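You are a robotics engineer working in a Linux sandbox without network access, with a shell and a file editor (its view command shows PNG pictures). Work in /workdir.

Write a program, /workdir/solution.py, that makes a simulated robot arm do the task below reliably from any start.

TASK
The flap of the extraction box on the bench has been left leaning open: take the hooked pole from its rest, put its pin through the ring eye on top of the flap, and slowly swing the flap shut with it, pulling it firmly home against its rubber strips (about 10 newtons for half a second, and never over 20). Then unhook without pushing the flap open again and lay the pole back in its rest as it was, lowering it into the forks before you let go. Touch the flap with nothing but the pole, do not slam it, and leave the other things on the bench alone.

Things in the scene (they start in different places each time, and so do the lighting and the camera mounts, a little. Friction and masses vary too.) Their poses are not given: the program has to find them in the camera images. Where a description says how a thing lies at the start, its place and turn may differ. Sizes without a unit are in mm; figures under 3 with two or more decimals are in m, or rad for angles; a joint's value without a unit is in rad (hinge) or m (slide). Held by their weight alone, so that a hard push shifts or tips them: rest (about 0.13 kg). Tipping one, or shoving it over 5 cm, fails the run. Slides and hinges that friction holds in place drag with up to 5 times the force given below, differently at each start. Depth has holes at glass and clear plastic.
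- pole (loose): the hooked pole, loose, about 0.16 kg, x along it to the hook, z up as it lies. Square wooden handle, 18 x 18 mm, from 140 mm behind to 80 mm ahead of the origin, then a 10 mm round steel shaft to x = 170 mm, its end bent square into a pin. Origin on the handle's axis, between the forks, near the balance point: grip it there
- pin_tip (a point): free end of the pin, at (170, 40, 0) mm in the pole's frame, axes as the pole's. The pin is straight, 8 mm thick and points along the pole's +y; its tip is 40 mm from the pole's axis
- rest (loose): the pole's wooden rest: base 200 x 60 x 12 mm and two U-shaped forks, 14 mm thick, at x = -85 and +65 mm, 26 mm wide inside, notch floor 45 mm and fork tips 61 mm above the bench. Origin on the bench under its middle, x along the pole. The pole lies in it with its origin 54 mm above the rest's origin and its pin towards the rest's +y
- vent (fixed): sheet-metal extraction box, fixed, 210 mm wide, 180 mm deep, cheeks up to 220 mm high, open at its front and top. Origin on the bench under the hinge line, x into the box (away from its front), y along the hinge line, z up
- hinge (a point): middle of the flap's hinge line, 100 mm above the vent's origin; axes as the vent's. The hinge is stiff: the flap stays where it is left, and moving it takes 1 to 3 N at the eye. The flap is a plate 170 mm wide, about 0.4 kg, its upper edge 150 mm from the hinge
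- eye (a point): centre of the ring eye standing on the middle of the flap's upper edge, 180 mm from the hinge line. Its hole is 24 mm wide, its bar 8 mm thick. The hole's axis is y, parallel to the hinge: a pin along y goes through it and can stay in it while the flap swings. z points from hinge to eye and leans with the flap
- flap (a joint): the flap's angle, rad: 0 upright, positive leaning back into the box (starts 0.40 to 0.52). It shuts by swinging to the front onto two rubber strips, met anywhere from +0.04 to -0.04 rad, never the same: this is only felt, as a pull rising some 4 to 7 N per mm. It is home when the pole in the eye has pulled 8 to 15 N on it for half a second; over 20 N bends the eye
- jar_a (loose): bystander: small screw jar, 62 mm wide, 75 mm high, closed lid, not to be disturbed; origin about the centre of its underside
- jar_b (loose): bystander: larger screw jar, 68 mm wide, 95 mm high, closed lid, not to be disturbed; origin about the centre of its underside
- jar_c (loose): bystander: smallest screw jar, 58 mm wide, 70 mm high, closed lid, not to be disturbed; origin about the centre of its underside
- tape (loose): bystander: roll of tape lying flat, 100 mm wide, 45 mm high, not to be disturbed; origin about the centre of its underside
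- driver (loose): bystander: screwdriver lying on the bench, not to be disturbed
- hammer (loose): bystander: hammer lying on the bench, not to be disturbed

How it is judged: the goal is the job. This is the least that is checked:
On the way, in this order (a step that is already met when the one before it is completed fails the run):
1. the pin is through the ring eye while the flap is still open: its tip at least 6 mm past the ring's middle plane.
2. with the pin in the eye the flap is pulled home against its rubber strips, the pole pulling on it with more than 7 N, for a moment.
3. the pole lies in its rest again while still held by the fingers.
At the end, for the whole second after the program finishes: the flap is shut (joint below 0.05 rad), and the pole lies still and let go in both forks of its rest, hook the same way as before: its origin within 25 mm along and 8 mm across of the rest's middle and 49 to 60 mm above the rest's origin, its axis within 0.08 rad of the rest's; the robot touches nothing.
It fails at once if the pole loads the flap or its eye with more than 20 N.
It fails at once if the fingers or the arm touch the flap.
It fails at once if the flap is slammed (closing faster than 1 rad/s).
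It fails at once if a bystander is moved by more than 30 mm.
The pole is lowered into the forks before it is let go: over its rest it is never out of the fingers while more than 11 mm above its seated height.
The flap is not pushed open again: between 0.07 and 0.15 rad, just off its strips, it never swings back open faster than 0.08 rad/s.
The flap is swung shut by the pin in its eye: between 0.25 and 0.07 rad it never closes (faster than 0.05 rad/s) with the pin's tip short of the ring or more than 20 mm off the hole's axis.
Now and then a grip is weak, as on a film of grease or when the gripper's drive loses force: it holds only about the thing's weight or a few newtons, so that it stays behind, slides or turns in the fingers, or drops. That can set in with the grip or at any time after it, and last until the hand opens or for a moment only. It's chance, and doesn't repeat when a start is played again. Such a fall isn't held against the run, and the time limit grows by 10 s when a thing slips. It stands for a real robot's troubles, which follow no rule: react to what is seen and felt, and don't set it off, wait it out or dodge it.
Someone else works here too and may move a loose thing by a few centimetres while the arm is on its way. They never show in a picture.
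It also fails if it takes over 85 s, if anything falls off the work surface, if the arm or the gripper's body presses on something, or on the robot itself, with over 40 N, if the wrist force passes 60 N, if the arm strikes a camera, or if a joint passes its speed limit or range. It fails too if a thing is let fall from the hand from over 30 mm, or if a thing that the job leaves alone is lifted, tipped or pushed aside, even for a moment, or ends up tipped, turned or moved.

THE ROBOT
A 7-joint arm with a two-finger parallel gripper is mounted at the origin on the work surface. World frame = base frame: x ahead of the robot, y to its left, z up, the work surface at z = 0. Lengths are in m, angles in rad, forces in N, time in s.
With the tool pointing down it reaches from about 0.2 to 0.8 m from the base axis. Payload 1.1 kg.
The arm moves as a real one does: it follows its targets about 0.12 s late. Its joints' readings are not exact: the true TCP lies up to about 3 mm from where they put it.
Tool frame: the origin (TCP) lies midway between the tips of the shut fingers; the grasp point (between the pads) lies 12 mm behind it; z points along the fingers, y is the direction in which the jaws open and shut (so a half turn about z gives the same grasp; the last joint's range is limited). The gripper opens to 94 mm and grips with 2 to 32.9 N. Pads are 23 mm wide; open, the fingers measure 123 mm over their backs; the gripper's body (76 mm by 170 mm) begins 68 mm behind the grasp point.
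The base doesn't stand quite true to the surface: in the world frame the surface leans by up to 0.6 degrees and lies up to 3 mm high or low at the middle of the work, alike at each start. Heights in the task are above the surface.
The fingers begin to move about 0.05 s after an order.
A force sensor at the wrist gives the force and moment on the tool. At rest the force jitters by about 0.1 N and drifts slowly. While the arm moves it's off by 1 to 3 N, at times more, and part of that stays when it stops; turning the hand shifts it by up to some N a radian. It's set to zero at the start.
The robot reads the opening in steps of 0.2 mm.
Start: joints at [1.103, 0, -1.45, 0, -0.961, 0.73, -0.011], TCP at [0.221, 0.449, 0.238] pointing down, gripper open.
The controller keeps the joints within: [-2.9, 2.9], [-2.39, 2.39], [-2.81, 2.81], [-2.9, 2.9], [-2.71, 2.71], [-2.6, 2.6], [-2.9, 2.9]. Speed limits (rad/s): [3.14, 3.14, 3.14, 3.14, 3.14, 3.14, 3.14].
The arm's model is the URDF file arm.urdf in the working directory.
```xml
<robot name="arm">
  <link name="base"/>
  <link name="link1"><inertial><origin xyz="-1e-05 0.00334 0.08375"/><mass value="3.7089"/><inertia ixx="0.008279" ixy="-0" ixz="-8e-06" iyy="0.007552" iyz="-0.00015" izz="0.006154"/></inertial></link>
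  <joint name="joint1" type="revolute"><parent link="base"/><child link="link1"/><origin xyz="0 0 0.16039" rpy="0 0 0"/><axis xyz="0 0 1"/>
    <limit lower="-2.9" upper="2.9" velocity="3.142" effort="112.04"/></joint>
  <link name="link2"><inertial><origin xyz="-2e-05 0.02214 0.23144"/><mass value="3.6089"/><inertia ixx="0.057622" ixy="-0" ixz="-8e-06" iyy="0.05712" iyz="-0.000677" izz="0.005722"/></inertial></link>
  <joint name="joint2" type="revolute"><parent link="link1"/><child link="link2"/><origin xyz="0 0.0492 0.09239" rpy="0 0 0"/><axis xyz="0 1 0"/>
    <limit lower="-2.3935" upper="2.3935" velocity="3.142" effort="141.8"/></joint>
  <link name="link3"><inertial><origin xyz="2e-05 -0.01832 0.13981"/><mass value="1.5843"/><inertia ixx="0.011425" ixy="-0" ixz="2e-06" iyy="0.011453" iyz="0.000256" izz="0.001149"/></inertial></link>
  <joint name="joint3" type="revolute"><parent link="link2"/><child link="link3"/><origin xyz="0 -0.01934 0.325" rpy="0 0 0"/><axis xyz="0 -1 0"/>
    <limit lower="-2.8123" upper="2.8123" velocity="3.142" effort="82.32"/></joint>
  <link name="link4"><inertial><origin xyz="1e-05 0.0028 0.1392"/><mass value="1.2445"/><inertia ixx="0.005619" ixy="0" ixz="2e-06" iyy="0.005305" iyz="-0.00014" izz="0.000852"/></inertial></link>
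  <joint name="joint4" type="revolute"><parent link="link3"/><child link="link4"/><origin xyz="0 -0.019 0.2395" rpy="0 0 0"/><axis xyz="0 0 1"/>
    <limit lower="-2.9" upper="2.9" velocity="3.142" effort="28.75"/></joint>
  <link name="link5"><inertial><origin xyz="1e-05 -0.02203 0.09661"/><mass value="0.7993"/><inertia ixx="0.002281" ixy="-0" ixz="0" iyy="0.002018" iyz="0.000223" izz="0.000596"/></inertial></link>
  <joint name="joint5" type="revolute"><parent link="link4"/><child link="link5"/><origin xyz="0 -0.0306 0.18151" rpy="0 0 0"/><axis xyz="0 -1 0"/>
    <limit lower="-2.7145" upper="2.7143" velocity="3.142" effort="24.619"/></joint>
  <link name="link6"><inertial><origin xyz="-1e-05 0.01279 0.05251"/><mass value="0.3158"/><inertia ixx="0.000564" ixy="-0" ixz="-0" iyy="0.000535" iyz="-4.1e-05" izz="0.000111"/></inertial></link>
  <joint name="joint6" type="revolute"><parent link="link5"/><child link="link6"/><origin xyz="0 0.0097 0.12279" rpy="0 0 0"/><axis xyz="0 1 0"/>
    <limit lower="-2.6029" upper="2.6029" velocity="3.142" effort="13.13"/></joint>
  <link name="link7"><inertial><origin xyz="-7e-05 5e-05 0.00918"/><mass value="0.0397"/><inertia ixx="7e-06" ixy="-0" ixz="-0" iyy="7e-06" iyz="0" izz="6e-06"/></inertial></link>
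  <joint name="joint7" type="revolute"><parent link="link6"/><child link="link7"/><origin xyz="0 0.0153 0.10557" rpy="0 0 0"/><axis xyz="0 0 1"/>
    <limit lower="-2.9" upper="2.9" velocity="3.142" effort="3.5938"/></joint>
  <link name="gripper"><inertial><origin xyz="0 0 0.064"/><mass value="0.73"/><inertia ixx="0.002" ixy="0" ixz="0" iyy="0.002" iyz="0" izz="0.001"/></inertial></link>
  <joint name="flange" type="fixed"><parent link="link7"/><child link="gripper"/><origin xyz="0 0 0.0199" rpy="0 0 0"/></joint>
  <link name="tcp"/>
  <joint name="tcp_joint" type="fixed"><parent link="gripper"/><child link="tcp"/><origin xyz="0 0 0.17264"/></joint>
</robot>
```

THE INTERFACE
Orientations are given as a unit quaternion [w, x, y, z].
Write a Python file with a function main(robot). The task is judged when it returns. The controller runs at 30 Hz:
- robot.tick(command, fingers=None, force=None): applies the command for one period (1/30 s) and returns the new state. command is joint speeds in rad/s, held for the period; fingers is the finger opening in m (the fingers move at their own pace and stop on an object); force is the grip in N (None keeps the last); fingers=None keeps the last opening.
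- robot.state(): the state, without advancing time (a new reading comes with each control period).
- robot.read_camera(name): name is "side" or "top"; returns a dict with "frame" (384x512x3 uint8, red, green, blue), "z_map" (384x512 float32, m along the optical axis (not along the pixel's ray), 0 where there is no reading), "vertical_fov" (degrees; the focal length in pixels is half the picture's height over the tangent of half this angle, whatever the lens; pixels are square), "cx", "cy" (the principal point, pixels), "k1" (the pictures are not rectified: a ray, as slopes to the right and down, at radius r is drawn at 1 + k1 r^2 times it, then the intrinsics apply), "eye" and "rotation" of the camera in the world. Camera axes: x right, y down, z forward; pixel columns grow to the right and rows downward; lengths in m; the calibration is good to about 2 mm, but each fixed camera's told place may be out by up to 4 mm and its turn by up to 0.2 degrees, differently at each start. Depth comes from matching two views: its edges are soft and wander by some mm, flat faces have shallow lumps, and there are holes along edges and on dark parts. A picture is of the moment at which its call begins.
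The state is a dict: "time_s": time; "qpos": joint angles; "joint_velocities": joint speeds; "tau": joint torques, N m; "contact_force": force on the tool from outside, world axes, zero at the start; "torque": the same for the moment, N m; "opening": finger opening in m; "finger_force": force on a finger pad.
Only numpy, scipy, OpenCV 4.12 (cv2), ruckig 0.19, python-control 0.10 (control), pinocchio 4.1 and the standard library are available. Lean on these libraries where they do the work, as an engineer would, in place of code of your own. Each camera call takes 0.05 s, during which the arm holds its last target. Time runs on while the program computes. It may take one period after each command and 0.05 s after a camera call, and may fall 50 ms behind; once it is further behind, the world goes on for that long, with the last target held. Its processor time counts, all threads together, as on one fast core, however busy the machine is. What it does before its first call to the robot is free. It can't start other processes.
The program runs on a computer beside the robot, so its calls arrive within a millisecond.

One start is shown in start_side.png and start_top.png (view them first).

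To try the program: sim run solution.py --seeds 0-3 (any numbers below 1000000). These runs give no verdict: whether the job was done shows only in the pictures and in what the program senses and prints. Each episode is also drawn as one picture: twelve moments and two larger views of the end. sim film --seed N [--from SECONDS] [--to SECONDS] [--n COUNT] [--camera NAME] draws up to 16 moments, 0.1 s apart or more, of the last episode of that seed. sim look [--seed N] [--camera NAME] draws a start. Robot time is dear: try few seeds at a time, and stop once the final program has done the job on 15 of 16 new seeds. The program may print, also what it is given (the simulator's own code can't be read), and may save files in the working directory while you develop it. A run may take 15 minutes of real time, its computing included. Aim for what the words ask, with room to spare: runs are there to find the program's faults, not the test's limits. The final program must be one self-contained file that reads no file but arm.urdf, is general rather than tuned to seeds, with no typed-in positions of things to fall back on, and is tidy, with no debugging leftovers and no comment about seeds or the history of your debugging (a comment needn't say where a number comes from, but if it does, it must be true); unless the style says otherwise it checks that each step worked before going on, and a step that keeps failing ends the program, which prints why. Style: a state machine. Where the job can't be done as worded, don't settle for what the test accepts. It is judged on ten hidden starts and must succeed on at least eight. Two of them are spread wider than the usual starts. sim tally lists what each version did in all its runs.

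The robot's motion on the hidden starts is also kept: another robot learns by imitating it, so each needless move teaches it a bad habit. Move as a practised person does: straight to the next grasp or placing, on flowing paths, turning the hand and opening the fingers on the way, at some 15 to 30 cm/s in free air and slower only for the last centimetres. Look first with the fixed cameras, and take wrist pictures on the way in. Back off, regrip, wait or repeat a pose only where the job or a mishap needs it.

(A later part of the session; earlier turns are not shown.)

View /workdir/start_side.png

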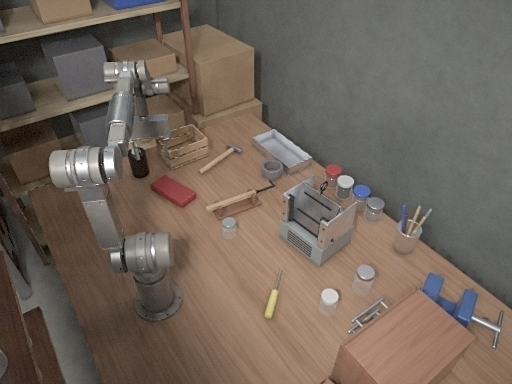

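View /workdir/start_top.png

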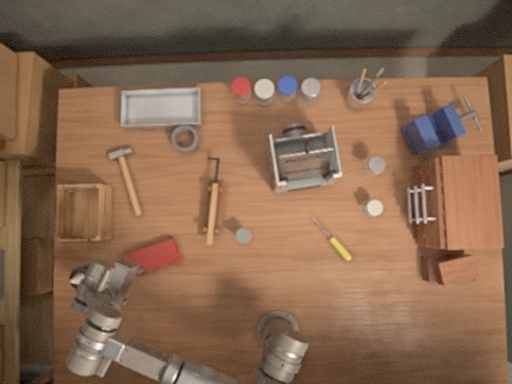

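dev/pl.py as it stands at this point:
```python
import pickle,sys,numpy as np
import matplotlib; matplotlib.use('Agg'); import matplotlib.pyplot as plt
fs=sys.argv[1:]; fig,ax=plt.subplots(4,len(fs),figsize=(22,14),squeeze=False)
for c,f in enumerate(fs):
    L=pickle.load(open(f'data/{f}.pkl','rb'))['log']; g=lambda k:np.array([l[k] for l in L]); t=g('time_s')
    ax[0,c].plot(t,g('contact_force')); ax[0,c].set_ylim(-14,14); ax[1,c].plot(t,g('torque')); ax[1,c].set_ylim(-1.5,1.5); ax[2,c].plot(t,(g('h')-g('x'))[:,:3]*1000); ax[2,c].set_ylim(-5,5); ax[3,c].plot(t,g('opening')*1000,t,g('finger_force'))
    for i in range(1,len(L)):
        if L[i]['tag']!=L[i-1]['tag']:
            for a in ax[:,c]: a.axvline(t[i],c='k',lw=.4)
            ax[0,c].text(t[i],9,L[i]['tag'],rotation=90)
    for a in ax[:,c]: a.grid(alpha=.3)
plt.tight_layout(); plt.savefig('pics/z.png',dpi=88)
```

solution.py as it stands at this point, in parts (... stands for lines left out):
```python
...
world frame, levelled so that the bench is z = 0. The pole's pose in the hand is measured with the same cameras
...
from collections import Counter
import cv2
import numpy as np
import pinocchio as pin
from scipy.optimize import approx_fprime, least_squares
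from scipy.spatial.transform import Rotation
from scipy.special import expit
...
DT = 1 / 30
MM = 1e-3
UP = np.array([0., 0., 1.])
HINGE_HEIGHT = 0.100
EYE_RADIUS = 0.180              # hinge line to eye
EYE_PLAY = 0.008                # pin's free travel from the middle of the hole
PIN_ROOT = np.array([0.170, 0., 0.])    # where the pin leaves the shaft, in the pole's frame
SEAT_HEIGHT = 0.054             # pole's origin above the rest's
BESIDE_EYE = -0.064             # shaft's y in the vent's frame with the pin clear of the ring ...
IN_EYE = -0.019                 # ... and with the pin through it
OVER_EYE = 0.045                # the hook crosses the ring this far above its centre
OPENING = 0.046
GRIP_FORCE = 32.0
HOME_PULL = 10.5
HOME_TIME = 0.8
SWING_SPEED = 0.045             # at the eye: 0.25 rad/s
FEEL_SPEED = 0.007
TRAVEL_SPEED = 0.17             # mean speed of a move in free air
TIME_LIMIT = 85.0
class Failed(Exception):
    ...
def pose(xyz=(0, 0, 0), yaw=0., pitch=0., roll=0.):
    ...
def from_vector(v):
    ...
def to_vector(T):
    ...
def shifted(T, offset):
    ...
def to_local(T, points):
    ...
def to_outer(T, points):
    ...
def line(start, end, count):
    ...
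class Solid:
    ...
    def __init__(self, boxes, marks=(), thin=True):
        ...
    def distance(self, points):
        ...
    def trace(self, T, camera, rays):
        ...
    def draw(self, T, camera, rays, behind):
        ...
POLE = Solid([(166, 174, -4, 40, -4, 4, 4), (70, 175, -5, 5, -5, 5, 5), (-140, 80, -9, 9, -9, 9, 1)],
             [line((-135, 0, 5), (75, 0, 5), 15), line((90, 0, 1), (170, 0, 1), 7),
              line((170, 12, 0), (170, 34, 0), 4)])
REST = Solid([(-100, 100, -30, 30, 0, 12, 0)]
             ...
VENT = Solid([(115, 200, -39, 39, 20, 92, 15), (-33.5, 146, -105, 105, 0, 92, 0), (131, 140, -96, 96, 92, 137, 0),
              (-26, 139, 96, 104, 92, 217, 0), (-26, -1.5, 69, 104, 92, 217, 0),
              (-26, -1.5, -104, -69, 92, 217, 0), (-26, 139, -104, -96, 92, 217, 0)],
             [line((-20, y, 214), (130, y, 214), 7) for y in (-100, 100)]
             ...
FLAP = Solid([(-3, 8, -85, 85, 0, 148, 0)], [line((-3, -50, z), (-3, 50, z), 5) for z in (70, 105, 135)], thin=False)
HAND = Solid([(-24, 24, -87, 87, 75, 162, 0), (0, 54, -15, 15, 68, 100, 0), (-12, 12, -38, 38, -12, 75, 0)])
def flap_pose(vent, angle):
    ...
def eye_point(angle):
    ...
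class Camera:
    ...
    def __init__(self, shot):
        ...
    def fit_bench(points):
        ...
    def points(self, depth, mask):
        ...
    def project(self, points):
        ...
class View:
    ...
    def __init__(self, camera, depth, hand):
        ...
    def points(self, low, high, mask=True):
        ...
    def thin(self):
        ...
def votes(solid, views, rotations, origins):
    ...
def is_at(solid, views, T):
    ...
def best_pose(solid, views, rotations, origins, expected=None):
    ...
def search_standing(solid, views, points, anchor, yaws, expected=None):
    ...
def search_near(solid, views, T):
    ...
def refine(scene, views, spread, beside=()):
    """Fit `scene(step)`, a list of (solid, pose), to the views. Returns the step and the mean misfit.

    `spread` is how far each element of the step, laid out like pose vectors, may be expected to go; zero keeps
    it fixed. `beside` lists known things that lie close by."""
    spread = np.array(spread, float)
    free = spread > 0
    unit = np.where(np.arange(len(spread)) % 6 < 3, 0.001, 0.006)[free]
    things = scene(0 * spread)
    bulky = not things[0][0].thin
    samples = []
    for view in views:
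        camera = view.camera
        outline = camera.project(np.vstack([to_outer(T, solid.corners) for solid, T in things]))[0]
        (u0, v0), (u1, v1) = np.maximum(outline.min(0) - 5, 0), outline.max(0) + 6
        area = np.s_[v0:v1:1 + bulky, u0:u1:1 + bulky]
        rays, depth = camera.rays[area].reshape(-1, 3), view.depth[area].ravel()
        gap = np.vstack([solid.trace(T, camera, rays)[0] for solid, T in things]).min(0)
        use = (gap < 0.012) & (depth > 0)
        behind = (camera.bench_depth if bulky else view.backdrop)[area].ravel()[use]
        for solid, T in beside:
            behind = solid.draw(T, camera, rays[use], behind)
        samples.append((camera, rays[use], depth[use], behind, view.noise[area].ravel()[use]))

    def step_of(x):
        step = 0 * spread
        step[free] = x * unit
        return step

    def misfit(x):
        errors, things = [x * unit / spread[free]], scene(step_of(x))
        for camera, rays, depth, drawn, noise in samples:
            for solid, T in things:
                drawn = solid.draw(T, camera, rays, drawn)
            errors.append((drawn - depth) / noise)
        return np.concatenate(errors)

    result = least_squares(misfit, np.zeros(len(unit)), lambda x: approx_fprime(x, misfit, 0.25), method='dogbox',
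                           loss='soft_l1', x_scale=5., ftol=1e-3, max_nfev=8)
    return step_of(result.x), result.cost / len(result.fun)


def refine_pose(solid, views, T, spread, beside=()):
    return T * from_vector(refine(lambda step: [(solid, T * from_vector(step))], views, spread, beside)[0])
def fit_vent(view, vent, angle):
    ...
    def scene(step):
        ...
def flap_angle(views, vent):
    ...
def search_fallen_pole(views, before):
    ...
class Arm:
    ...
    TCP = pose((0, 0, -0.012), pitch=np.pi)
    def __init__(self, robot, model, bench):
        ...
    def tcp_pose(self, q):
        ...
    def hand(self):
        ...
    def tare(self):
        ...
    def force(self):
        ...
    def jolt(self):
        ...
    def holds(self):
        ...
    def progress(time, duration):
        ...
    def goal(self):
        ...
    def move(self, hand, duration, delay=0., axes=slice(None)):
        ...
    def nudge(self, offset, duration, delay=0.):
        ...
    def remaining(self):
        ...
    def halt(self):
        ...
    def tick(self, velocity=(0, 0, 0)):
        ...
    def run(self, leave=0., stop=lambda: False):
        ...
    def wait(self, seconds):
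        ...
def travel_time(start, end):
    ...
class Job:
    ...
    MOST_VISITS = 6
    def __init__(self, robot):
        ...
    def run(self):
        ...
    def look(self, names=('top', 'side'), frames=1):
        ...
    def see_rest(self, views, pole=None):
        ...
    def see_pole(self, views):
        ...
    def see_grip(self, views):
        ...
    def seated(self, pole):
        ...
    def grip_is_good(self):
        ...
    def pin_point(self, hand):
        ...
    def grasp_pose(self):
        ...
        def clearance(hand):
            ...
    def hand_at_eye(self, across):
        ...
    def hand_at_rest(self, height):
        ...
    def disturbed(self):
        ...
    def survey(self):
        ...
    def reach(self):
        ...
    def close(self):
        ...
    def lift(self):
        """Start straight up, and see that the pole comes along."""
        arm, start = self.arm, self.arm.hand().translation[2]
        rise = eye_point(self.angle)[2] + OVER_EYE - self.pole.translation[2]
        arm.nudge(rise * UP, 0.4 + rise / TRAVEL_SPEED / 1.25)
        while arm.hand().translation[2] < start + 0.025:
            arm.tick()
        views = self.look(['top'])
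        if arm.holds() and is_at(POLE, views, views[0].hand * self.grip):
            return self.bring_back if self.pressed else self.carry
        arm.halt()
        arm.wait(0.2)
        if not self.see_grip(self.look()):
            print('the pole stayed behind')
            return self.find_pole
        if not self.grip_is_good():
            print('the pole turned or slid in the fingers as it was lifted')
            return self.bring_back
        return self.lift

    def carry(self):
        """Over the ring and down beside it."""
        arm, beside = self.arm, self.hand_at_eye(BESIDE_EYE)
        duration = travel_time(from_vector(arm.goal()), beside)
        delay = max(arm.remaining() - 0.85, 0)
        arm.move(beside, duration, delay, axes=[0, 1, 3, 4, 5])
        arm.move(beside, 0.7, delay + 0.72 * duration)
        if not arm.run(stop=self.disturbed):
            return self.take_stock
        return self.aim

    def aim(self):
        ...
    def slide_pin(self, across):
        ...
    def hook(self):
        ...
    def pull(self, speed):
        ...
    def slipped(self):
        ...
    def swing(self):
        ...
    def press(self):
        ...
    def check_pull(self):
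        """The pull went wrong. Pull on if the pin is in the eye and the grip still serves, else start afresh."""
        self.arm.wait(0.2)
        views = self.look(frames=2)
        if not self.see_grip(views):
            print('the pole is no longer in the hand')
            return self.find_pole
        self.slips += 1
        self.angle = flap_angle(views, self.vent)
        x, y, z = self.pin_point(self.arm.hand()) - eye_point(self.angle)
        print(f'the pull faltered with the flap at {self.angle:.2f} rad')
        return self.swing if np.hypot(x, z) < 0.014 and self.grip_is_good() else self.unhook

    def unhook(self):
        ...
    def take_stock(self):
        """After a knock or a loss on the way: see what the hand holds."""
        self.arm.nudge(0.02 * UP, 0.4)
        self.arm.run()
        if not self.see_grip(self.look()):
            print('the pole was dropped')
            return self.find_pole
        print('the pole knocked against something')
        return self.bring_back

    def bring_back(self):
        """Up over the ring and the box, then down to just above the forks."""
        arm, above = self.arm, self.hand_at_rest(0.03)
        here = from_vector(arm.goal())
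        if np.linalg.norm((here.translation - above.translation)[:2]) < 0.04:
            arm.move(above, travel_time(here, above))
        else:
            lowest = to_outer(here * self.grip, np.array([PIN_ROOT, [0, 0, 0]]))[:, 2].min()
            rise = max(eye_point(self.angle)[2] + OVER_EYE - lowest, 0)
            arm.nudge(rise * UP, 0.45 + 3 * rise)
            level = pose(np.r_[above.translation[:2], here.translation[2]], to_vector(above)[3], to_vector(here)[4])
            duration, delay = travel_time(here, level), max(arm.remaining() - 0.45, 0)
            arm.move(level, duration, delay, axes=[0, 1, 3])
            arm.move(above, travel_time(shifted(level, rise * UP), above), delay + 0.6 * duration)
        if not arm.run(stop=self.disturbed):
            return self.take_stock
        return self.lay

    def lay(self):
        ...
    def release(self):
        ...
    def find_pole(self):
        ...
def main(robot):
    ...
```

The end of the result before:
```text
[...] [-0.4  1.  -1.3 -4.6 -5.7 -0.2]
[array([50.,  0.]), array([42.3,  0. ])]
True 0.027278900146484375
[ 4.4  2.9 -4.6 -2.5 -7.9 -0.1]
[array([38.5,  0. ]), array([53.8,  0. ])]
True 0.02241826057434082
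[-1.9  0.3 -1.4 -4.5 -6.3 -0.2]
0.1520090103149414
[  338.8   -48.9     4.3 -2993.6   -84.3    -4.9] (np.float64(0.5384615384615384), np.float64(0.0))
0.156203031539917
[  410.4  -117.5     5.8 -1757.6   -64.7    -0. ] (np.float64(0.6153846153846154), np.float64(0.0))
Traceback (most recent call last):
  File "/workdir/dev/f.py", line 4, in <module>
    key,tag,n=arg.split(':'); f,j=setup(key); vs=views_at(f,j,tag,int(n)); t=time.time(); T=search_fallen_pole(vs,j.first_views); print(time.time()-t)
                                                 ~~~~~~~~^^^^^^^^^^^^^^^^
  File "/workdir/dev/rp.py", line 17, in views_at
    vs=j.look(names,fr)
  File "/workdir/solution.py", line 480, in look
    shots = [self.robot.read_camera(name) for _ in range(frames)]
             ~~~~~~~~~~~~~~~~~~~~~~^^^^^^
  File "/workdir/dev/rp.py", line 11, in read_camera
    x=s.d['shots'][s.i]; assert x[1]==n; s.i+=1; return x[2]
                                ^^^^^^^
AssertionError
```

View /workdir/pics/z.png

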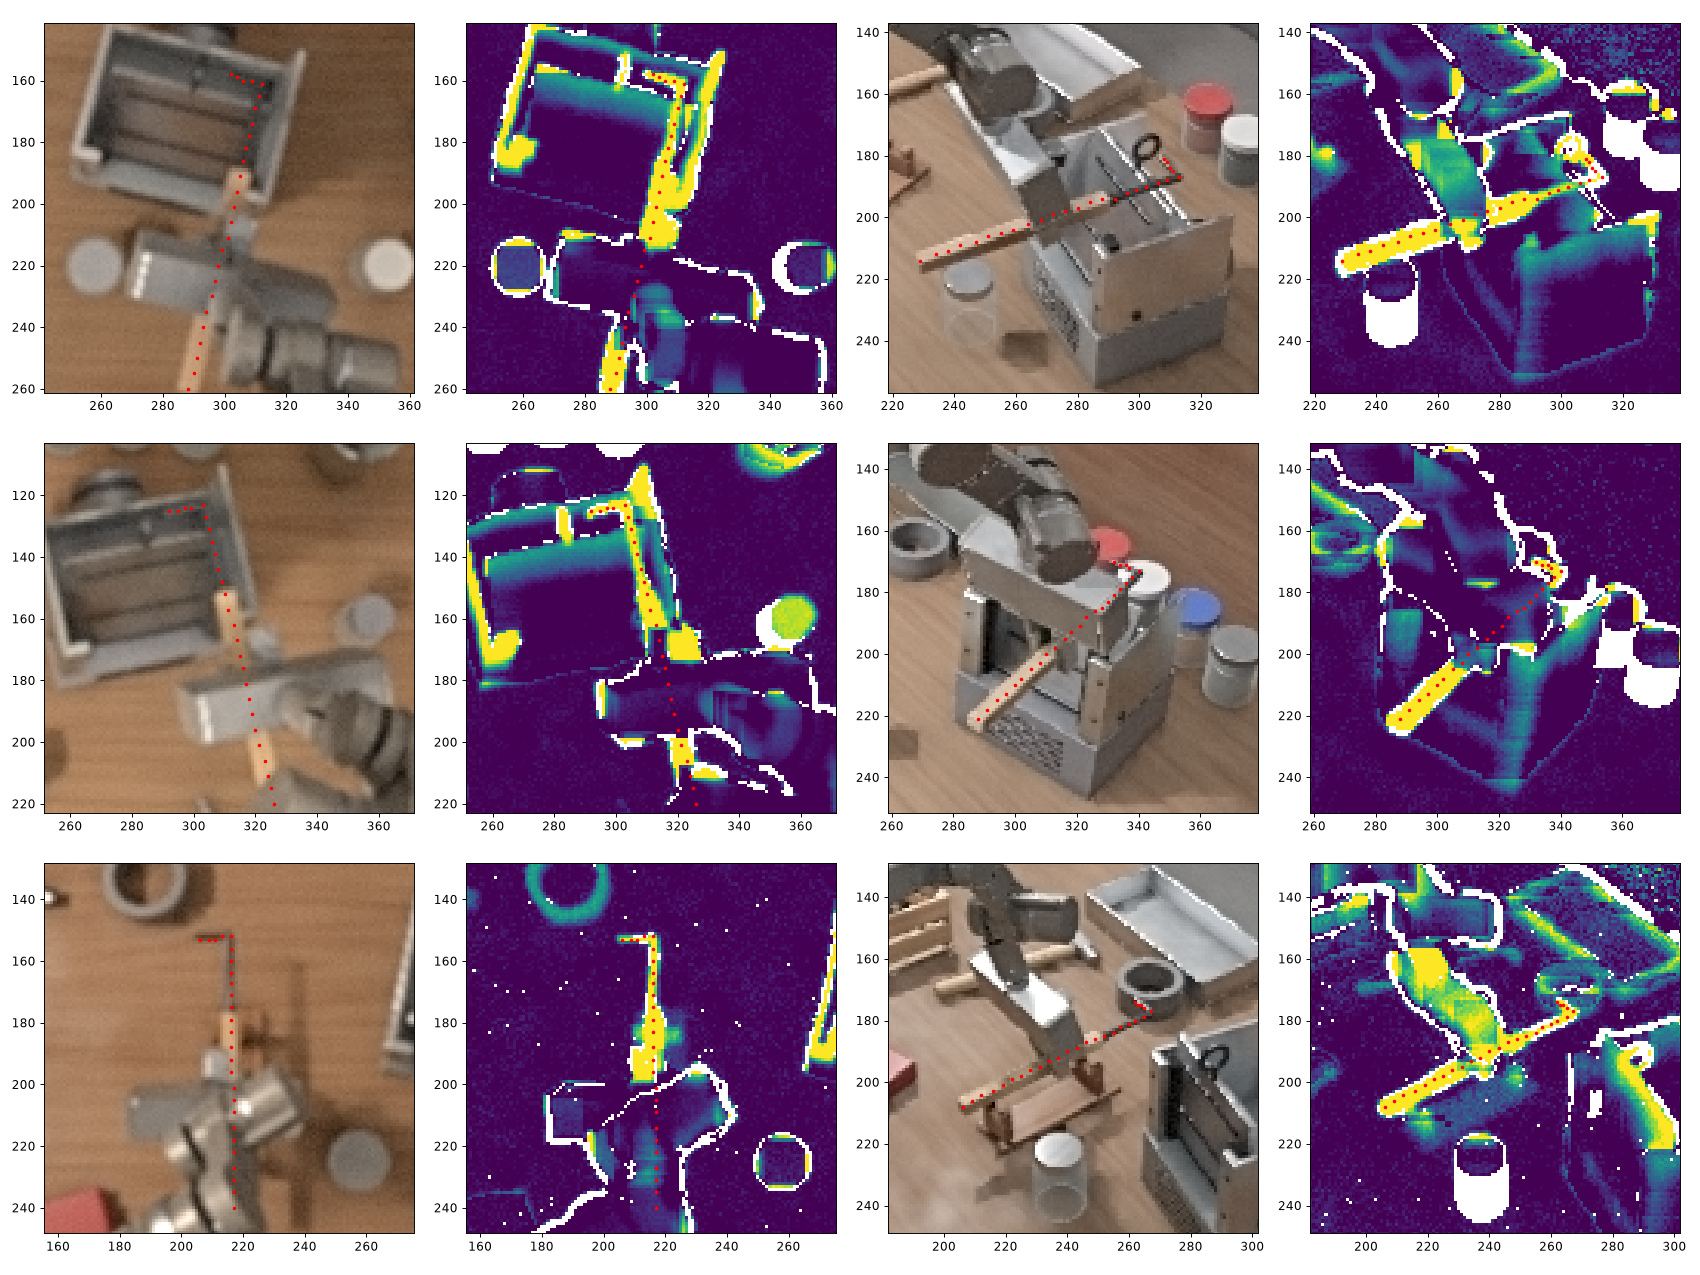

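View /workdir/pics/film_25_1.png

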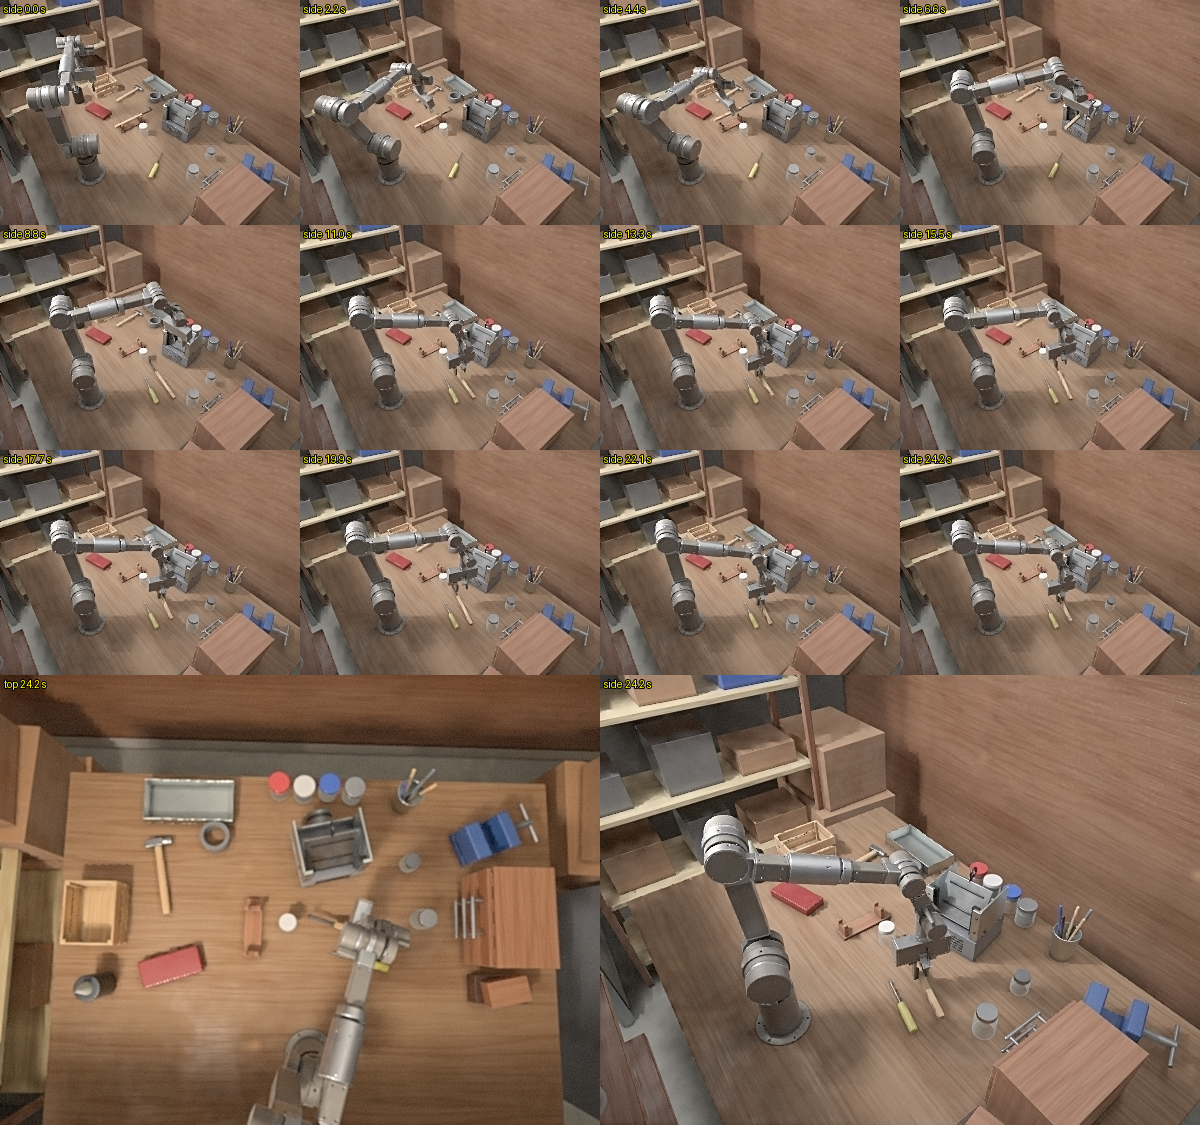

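```bash
cd /workdir; python3 - <<'E'
import re
s=open('solution.py').read()
s=re.sub(r"( +)print\('the pole is no longer in the hand'\)\n +return self.find_pole",r"\1return self.take_stock",s)
s=s.replace("""            print('the pole stayed behind')
            return self.find_pole""","""            return self.take_stock""")
s=s.replace("""        self.arm.nudge(0.02 * UP, 0.4)
        self.arm.run()
        if not self.see_grip(self.look()):
            print('the pole was dropped')
            return self.find_pole
        print('the pole knocked against something')
""","""        self.arm.wait(0.2)
        if not self.arm.holds():
            print('the pole has left the fingers')
            return self.find_pole
        print('the pole is not where it should be in the hand')
        self.see_grip(self.look(frames=2))
""")
s=s.replace("""    result = least_squares(misfit, np.zeros(len(unit)), lambda x: approx_fprime(x, misfit, 0.25), method='dogbox',
                           loss='soft_l1', x_scale=5., ftol=1e-3, max_nfev=8)""","""    limit = 3 * spread[free] / unit
    result = least_squares(misfit, 0 * limit, lambda x: approx_fprime(x, misfit, 0.25), (-limit, limit), 'dogbox',
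                           loss='soft_l1', x_scale=5., ftol=1e-3, max_nfev=8)""")
open('solution.py','w').write(s)
E
python3 dev/mk.py; sim run dev/run.py --seeds 0-7 | grep -v drawn
```

```text
seed 0: ran (37.14 s, 0.23 s of it while the program computed)
  peaks (forces smoothed over 0.04 s; joint_speed as a share of its limit): {'wrist_N': 11.62, 'joint_speed': 0.28}
  printed:
      0.3 survey vent [ 516.1  -37.5 -234.9] 0.475 pole [430.5 319.2  54.  268. ] in rest [-9.3 -0.1 54.  -2.8]
      3.0 reach pole [429.3 319.6  53.6 260.8  -0.    0. ]
      6.8 aim dgrip [ 1.1  1.5 -2.6 -6.5 39.7] flap 0.475 F [ 0.  -0.1  0.2]
      8.2 hook maxF 1.2 drag 0.0 pin [ 82.6 -18.8 260.7] F [0.2 0.4 0.4]
      9.2 swing maxF 7.7 drag 6.3 pin [ 60.  -18.  261.1] F [ 6.1  0.3 -1.8]
    the pull faltered with the flap at 0.37 rad
      9.6 check_pull dgrip [ 1.3  0.2 -0.6  3.2 66.6] flap 0.372 F [ 2.2 -0.3  0.6]
     10.7 swing maxF 7.4 drag 6.3 pin [ 32.4 -20.3 273. ] F [ 6.3  0.3 -1.4]
    the pull faltered with the flap at 0.21 rad
     11.1 check_pull dgrip [ 1.4  0.3 -0.3  3.6 97.3] flap 0.210 F [ 0.9 -0.3  0.9]
     13.1 unhook dgrip [ 0.1  1.8 -2.2 -8.3 75.9] flap 0.217 F [ 0.3 -0.   0.6]
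     16.0 bring_back 
     17.9 lay dgrip [-0.4  1.2 -1.3 -8.9 95. ] flap 0.217 F [-1.7 -0.8  7.5] in rest [ 1.5  0.7 54.   0.4]
     18.7 release rest [438.6 320.8 266.2] in rest [ 1.6  1.  52.9 -6.2]
     22.5 aim dgrip [ 1.5  2.4  1.  -5.8 -8.2] flap 0.217 F [-0.1 -0.   0.3]
     23.9 hook maxF 1.4 drag 6.3 pin [ 38.8 -18.9 276.6] F [0.1 0.2 0.3]
     25.4 swing maxF 6.6 drag 5.9 pin [  3.8 -18.8 282.7] F [ 5.8  0.2 -1. ]
    flap pulled home with 9.9 N
     27.8 press maxF 11.4 drag 5.9 pin [ -6.2 -18.8 282.3] F [ 9.9  0.6 -0.4]
     29.8 unhook dgrip [ 1.1  2.8  1.1 -4.  -2.8] flap 0.025 F [0.2 0.  0.2]
     32.8 bring_back 
     34.6 lay dgrip [ 1.4  0.9  1.4  0.3 17.7] flap 0.025 F [-0.8 -0.6  5.1] in rest [ 1.1  0.5 54.5  0.1]
    done: the flap is shut and the pole is back in its rest
     35.8 release rest [439.5 320.8 281.4] in rest [ 1.7  2.9 52.8 -9.4]
    log 3742_461 min finger force 19.7
seed 1: ran (23.22 s, 0.23 s of it while the program computed)
  peaks (forces smoothed over 0.04 s; joint_speed as a share of its limit): {'wrist_N': 11.03, 'joint_speed': 0.41}
  printed:
      0.4 survey vent [606.5 -59.5 228.9] 0.478 pole [416.4 195.3  54.  -14.1] in rest [ 7.1 -0.1 54.  10.3]
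      3.4 reach pole [416.2 195.3  54.1 -11.5   0.    0. ]
      7.0 aim dgrip [ 5.1  2.1 -3.3 -9.2  0.5] flap 0.478 F [0.2 0.2 0.1]
      8.4 hook maxF 1.3 drag 0.0 pin [ 83.2 -19.2 261.1] F [ 0.2 -0.1  0.1]
     10.8 swing maxF 7.2 drag 6.1 pin [  3.8 -19.3 277.4] F [ 5.9  0.9 -1.3]
    flap pulled home with 10.3 N
     13.9 press maxF 10.9 drag 6.1 pin [ -9.8 -19.2 276.8] F [10.3  0.9 -0.6]
     15.9 unhook dgrip [ 2.1  2.1 -2.  -1.6 -9.4] flap -0.008 F [ 0.1  0.2 -0. ]
     18.8 bring_back 
     20.7 lay dgrip [-0.5  0.9  1.1 -2.6 -1. ] flap -0.008 F [-2.3 -0.8  9.7] in rest [ 1.4  0.7 55.1  0.5]
    done: the flap is shut and the pole is back in its rest
     21.9 release rest [408.8 195.5 -21.7] in rest [ 2.2  0.2 53.6 10.9]
    log 3760_661 min finger force 32.0
seed 2: ran (25.34 s, 0.14 s of it while the program computed)
  peaks (forces smoothed over 0.04 s; joint_speed as a share of its limit): {'wrist_N': 13.7, 'joint_speed': 0.33}
  printed:
      0.3 survey vent [ 499.   -64.3 -202.8] 0.449 pole [470.2 215.8  54.   38.8] in rest [ 3.9 -0.  54.   1.1]
      3.4 reach pole [470.2 216.6  53.3  33.   -0.    0. ]
      7.0 aim dgrip [-0.1  1.9 -4.5  2.  75.4] flap 0.449 F [0.3 0.1 0.2]
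      8.4 hook maxF 1.4 drag 0.0 pin [ 78.4 -18.8 263.4] F [-0.2 -0.   0.3]
     10.7 swing maxF 7.2 drag 5.8 pin [  4.  -19.1 281.1] F [ 5.9  0.3 -1. ]
     13.9 press maxF 13.4 drag 5.8 pin [ -8.6 -19.1 280.6] F [10.3  0.1 -0.4]
    the pull faltered with the flap at 0.01 rad
     14.3 check_pull dgrip [ 2.5  3.2 -4.3 -2.5 89.4] flap 0.012 F [ 5.9 -1.4  1.8]
     14.3 swing maxF 0.0 drag 5.8 pin [ -5.9 -18.5 277.2] F [ 6.1 -0.2  1.8]
    flap pulled home with 11.1 N
     16.0 press maxF 11.5 drag 5.8 pin [ -6.  -18.5 279.2] F [11.1  0.4 -1.4]
     18.0 unhook dgrip [-0.5  2.7 -5.4  2.  96.9] flap 0.013 F [-0.3 -0.1  0.6]
     20.8 bring_back 
     22.8 lay dgrip [ 0.1 -0.4 -2.8  6.1 91.8] flap 0.013 F [-1.8 -0.8  7.6] in rest [ 1.5  0.7 53.7  0.5]
    done: the flap is shut and the pole is back in its rest
     24.0 release rest [466.7 215.6  40.5] in rest [  1.    1.6  53.6 -13.2]
    log 3721_384 min finger force 13.7
seed 3: ran (23.47 s, 0.15 s of it while the program computed)
  peaks (forces smoothed over 0.04 s; joint_speed as a share of its limit): {'wrist_N': 11.05, 'joint_speed': 0.31}
  printed:
      0.3 survey vent [589.1 -60.   47.4] 0.500 pole [483.6 202.5  54.   42.1] in rest [ 2.3 -0.3 54.  10.3]
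      3.5 reach pole [483.3 203.4  54.9  38.5  -0.    0. ]
      7.1 aim dgrip [ 4.1  2.2 -1.8  0.9  3.4] flap 0.500 F [-0.2 -0.   0.1]
      8.5 hook maxF 1.1 drag 0.0 pin [ 86.8 -19.1 259.2] F [ 0.1 -0.2  0.4]
     11.0 swing maxF 4.9 drag 3.2 pin [  3.8 -19.2 277.6] F [ 3.4 -0.4 -0.7]
    flap pulled home with 10.4 N
     14.5 press maxF 10.8 drag 3.2 pin [-12.4 -19.1 277.2] F [10.4  0.6 -0.7]
     16.5 unhook dgrip [ 2.6  2.3 -0.5  0.4 -0.8] flap -0.021 F [ 0.  -0.2  0.4]
     19.3 bring_back 
     21.0 lay dgrip [ -1.6   0.7   0.4 -14.5 -18.6] flap -0.021 F [-1.4 -0.1  6.1] in rest [ 1.6  1.6 55.9 -1.2]
    done: the flap is shut and the pole is back in its rest
     22.2 release rest [480.4 203.   25.8] in rest [ 4.   0.1 53.9 26.3]
    log 4013_346 min finger force 32.0
seed 4: ran (23.86 s, 0.14 s of it while the program computed)
  peaks (forces smoothed over 0.04 s; joint_speed as a share of its limit): {'wrist_N': 11.72, 'joint_speed': 0.31}
  printed:
      0.3 survey vent [ 590.6 -156.8 -207. ] 0.516 pole [451.5 243.5  54.   34.7] in rest [ 7.6 -0.3 54.  -1.8]
      3.3 reach pole [451.5 243.8  55.1  35.6  -0.    0. ]
      7.2 aim dgrip [  1.1   0.7  -4.   -9.6 -18.8] flap 0.516 F [ 0.  -0.1  0.2]
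      8.6 hook maxF 2.5 drag 0.0 pin [ 89.3 -19.  258.1] F [-0.2 -0.   0.1]
     11.2 swing maxF 5.0 drag 3.0 pin [  3.8 -19.  280.2] F [ 2.9 -0.  -0.2]
    flap pulled home with 10.1 N
     14.3 press maxF 11.1 drag 3.0 pin [ -9.7 -19.  280.6] F [10.1  0.8 -0.8]
     16.3 unhook dgrip [ 0.8  1.6 -4.2 -4.5 -1.3] flap 0.006 F [-0.3 -0.1  0.3]
     19.4 bring_back 
     21.4 lay dgrip [  0.3   0.9  -0.7 -16.6  -7.5] flap 0.006 F [-2.7 -0.6  9.9] in rest [ 1.7  1.  54.3  0.1]
    done: the flap is shut and the pole is back in its rest
     22.6 release rest [443.3 243.   24.6] in rest [ 1.5  0.9 54.  19.2]
    log 3924_371 min finger force 32.0
seed 5: ran (23.19 s, 0.23 s of it while the program computed)
  peaks (forces smoothed over 0.04 s; joint_speed as a share of its limit): {'wrist_N': 11.32, 'joint_speed': 0.24}
  printed:
      0.4 survey vent [ 608.3   41.7 -108.7] 0.423 pole [446.5 207.9  54.   43.8] in rest [13.1  0.3 54.  -0.5]
      3.4 reach pole [447.5 208.   51.   51.6  -0.    0. ]
      6.6 aim dgrip [ -1.9   0.1   2.7 -12.6   0.3] flap 0.423 F [0.1 0.  0.3]
      8.0 hook maxF 1.4 drag 0.0 pin [ 74.2 -18.9 265.1] F [0.  0.2 0.3]
     10.3 swing maxF 7.4 drag 5.9 pin [  3.9 -19.1 281.9] F [ 6.  -0.2 -1.2]
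    flap pulled home with 10.3 N
     14.2 press maxF 11.0 drag 5.9 pin [-15.3 -19.  281.4] F [10.3 -0.2 -0.5]
     16.2 unhook dgrip [-2.  -1.1  3.4  0.9 12.8] flap -0.019 F [ 0.  -0.3  0.5]
     18.7 bring_back 
     20.6 lay dgrip [-0.2  1.   1.2  4.5 20.2] flap -0.019 F [-1.3 -0.5  6.6] in rest [ 1.   0.5 52.1 -0. ]
    done: the flap is shut and the pole is back in its rest
     21.8 release rest [432.5 206.9  54.9] in rest [  1.6   0.1  50.8 -10.6]
    log 3789_456 min finger force 31.9
seed 6: ran (23.25 s, 0.18 s of it while the program computed)
  peaks (forces smoothed over 0.04 s; joint_speed as a share of its limit): {'wrist_N': 14.02, 'joint_speed': 0.35}
  printed:
      0.4 survey vent [550.  -39.1 -63.9] 0.498 pole [ 527.4  136.3   54.  -193.6] in rest [ 11.8  -0.3  54.  -11. ]
      4.0 reach pole [ 529.3  136.    53.8 -192.3    0.     0. ]
      7.2 aim dgrip [-1.4  1.5 -2.9  0.4 19.1] flap 0.498 F [-0.   0.   0.4]
      8.6 hook maxF 0.9 drag 0.0 pin [ 86.6 -18.9 259.6] F [-0.2  0.3  0.4]
     11.0 swing maxF 6.1 drag 4.3 pin [  4.  -19.4 279.7] F [4.  0.2 0.1]
     13.2 press maxF 13.7 drag 4.3 pin [ -4.2 -19.  280.8] F [10.5 -0.2 -0.6]
    the pull faltered with the flap at 0.04 rad
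     13.6 check_pull dgrip [ 2.9  0.3 -1.1  5.  41.5] flap 0.039 F [10.4 -1.  -0.6]
     13.6 swing maxF 0.0 drag 4.3 pin [ -0.1 -19.4 278.9] F [10.4 -0.3 -0.6]
    flap pulled home with 10.3 N
     14.4 press maxF 10.5 drag 4.3 pin [ -0.  -19.4 278.9] F [10.3 -0.2 -0.7]
     16.4 unhook dgrip [-0.2  1.3 -2.6 13.7 46.8] flap 0.042 F [-0.2 -0.1  0.2]
     19.1 bring_back 
     20.8 lay dgrip [-2.6 -0.6  0.4 11.9 55.1] flap 0.042 F [-1.  -0.7  5. ] in rest [ 1.2  0.8 55.7  0.5]
    done: the flap is shut and the pole is back in its rest
     21.9 release rest [ 516.   137.6 -178.6] in rest [ 4.2  0.8 52.7  1.1]
    log 3715_503 min finger force 12.8
seed 7: ran (24.23 s, 0.15 s of it while the program computed)
  peaks (forces smoothed over 0.04 s; joint_speed as a share of its limit): {'wrist_N': 12.09, 'joint_speed': 0.31}
  printed:
      0.3 survey vent [ 572.2 -100.3 -133. ] 0.507 pole [500.8 164.6  54.  -58.9] in rest [-1.3  0.5 54.   1.2]
      3.7 reach pole [500.1 166.   53.7 -62.9   0.    0. ]
      8.1 aim dgrip [ 2.4  0.7 -4.   1.9 92.9] flap 0.507 F [-0.1 -0.   0.4]
      9.5 hook maxF 1.3 drag 0.0 pin [ 87.9 -19.  258.7] F [-0.5 -0.3  0.6]
     12.0 swing maxF 7.1 drag 5.5 pin [  3.9 -18.3 281.7] F [ 5.5  0.4 -0.9]
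    flap pulled home with 9.9 N
     15.1 press maxF 11.4 drag 5.5 pin [-11.1 -18.4 281.2] F [ 9.9  0.2 -0.4]
     17.1 unhook dgrip [  2.2   1.3  -4.1  -0.  107.1] flap -0.010 F [-0.3 -0.6  0.6]
     19.9 bring_back 
     21.7 lay dgrip [ -0.5   0.   -2.2  -2.1 106.2] flap -0.010 F [-2.  -0.6  9.2] in rest [ 1.9  1.2 54.1  1.3]
    done: the flap is shut and the pole is back in its rest
     22.9 release rest [502.4 164.1 -64.1] in rest [  1.8   1.6  53.4 -10.9]
    log 3614_463 min finger force 13.8
8 run
```

```bash
cd /workdir; sed -i "s/ax\[0,c\].plot(t,g('contact_force'))/ax[0,c].plot(t,g('contact_force')-g('zero'))/; s/ax\[2,c\].plot(t,(g('h')-g('x'))\[:,:3\]\*1000); ax\[2,c\].set_ylim(-5,5)/ax[2,c].plot(t[1:],np.linalg.norm(np.diff(g('h')[:,:3],axis=0),axis=1)\/np.diff(t))/" dev/pl.py; python3 dev/pl.py r3742_461 r3721_384 r3715_503 r3614_463
```

View /workdir/pics/z.png

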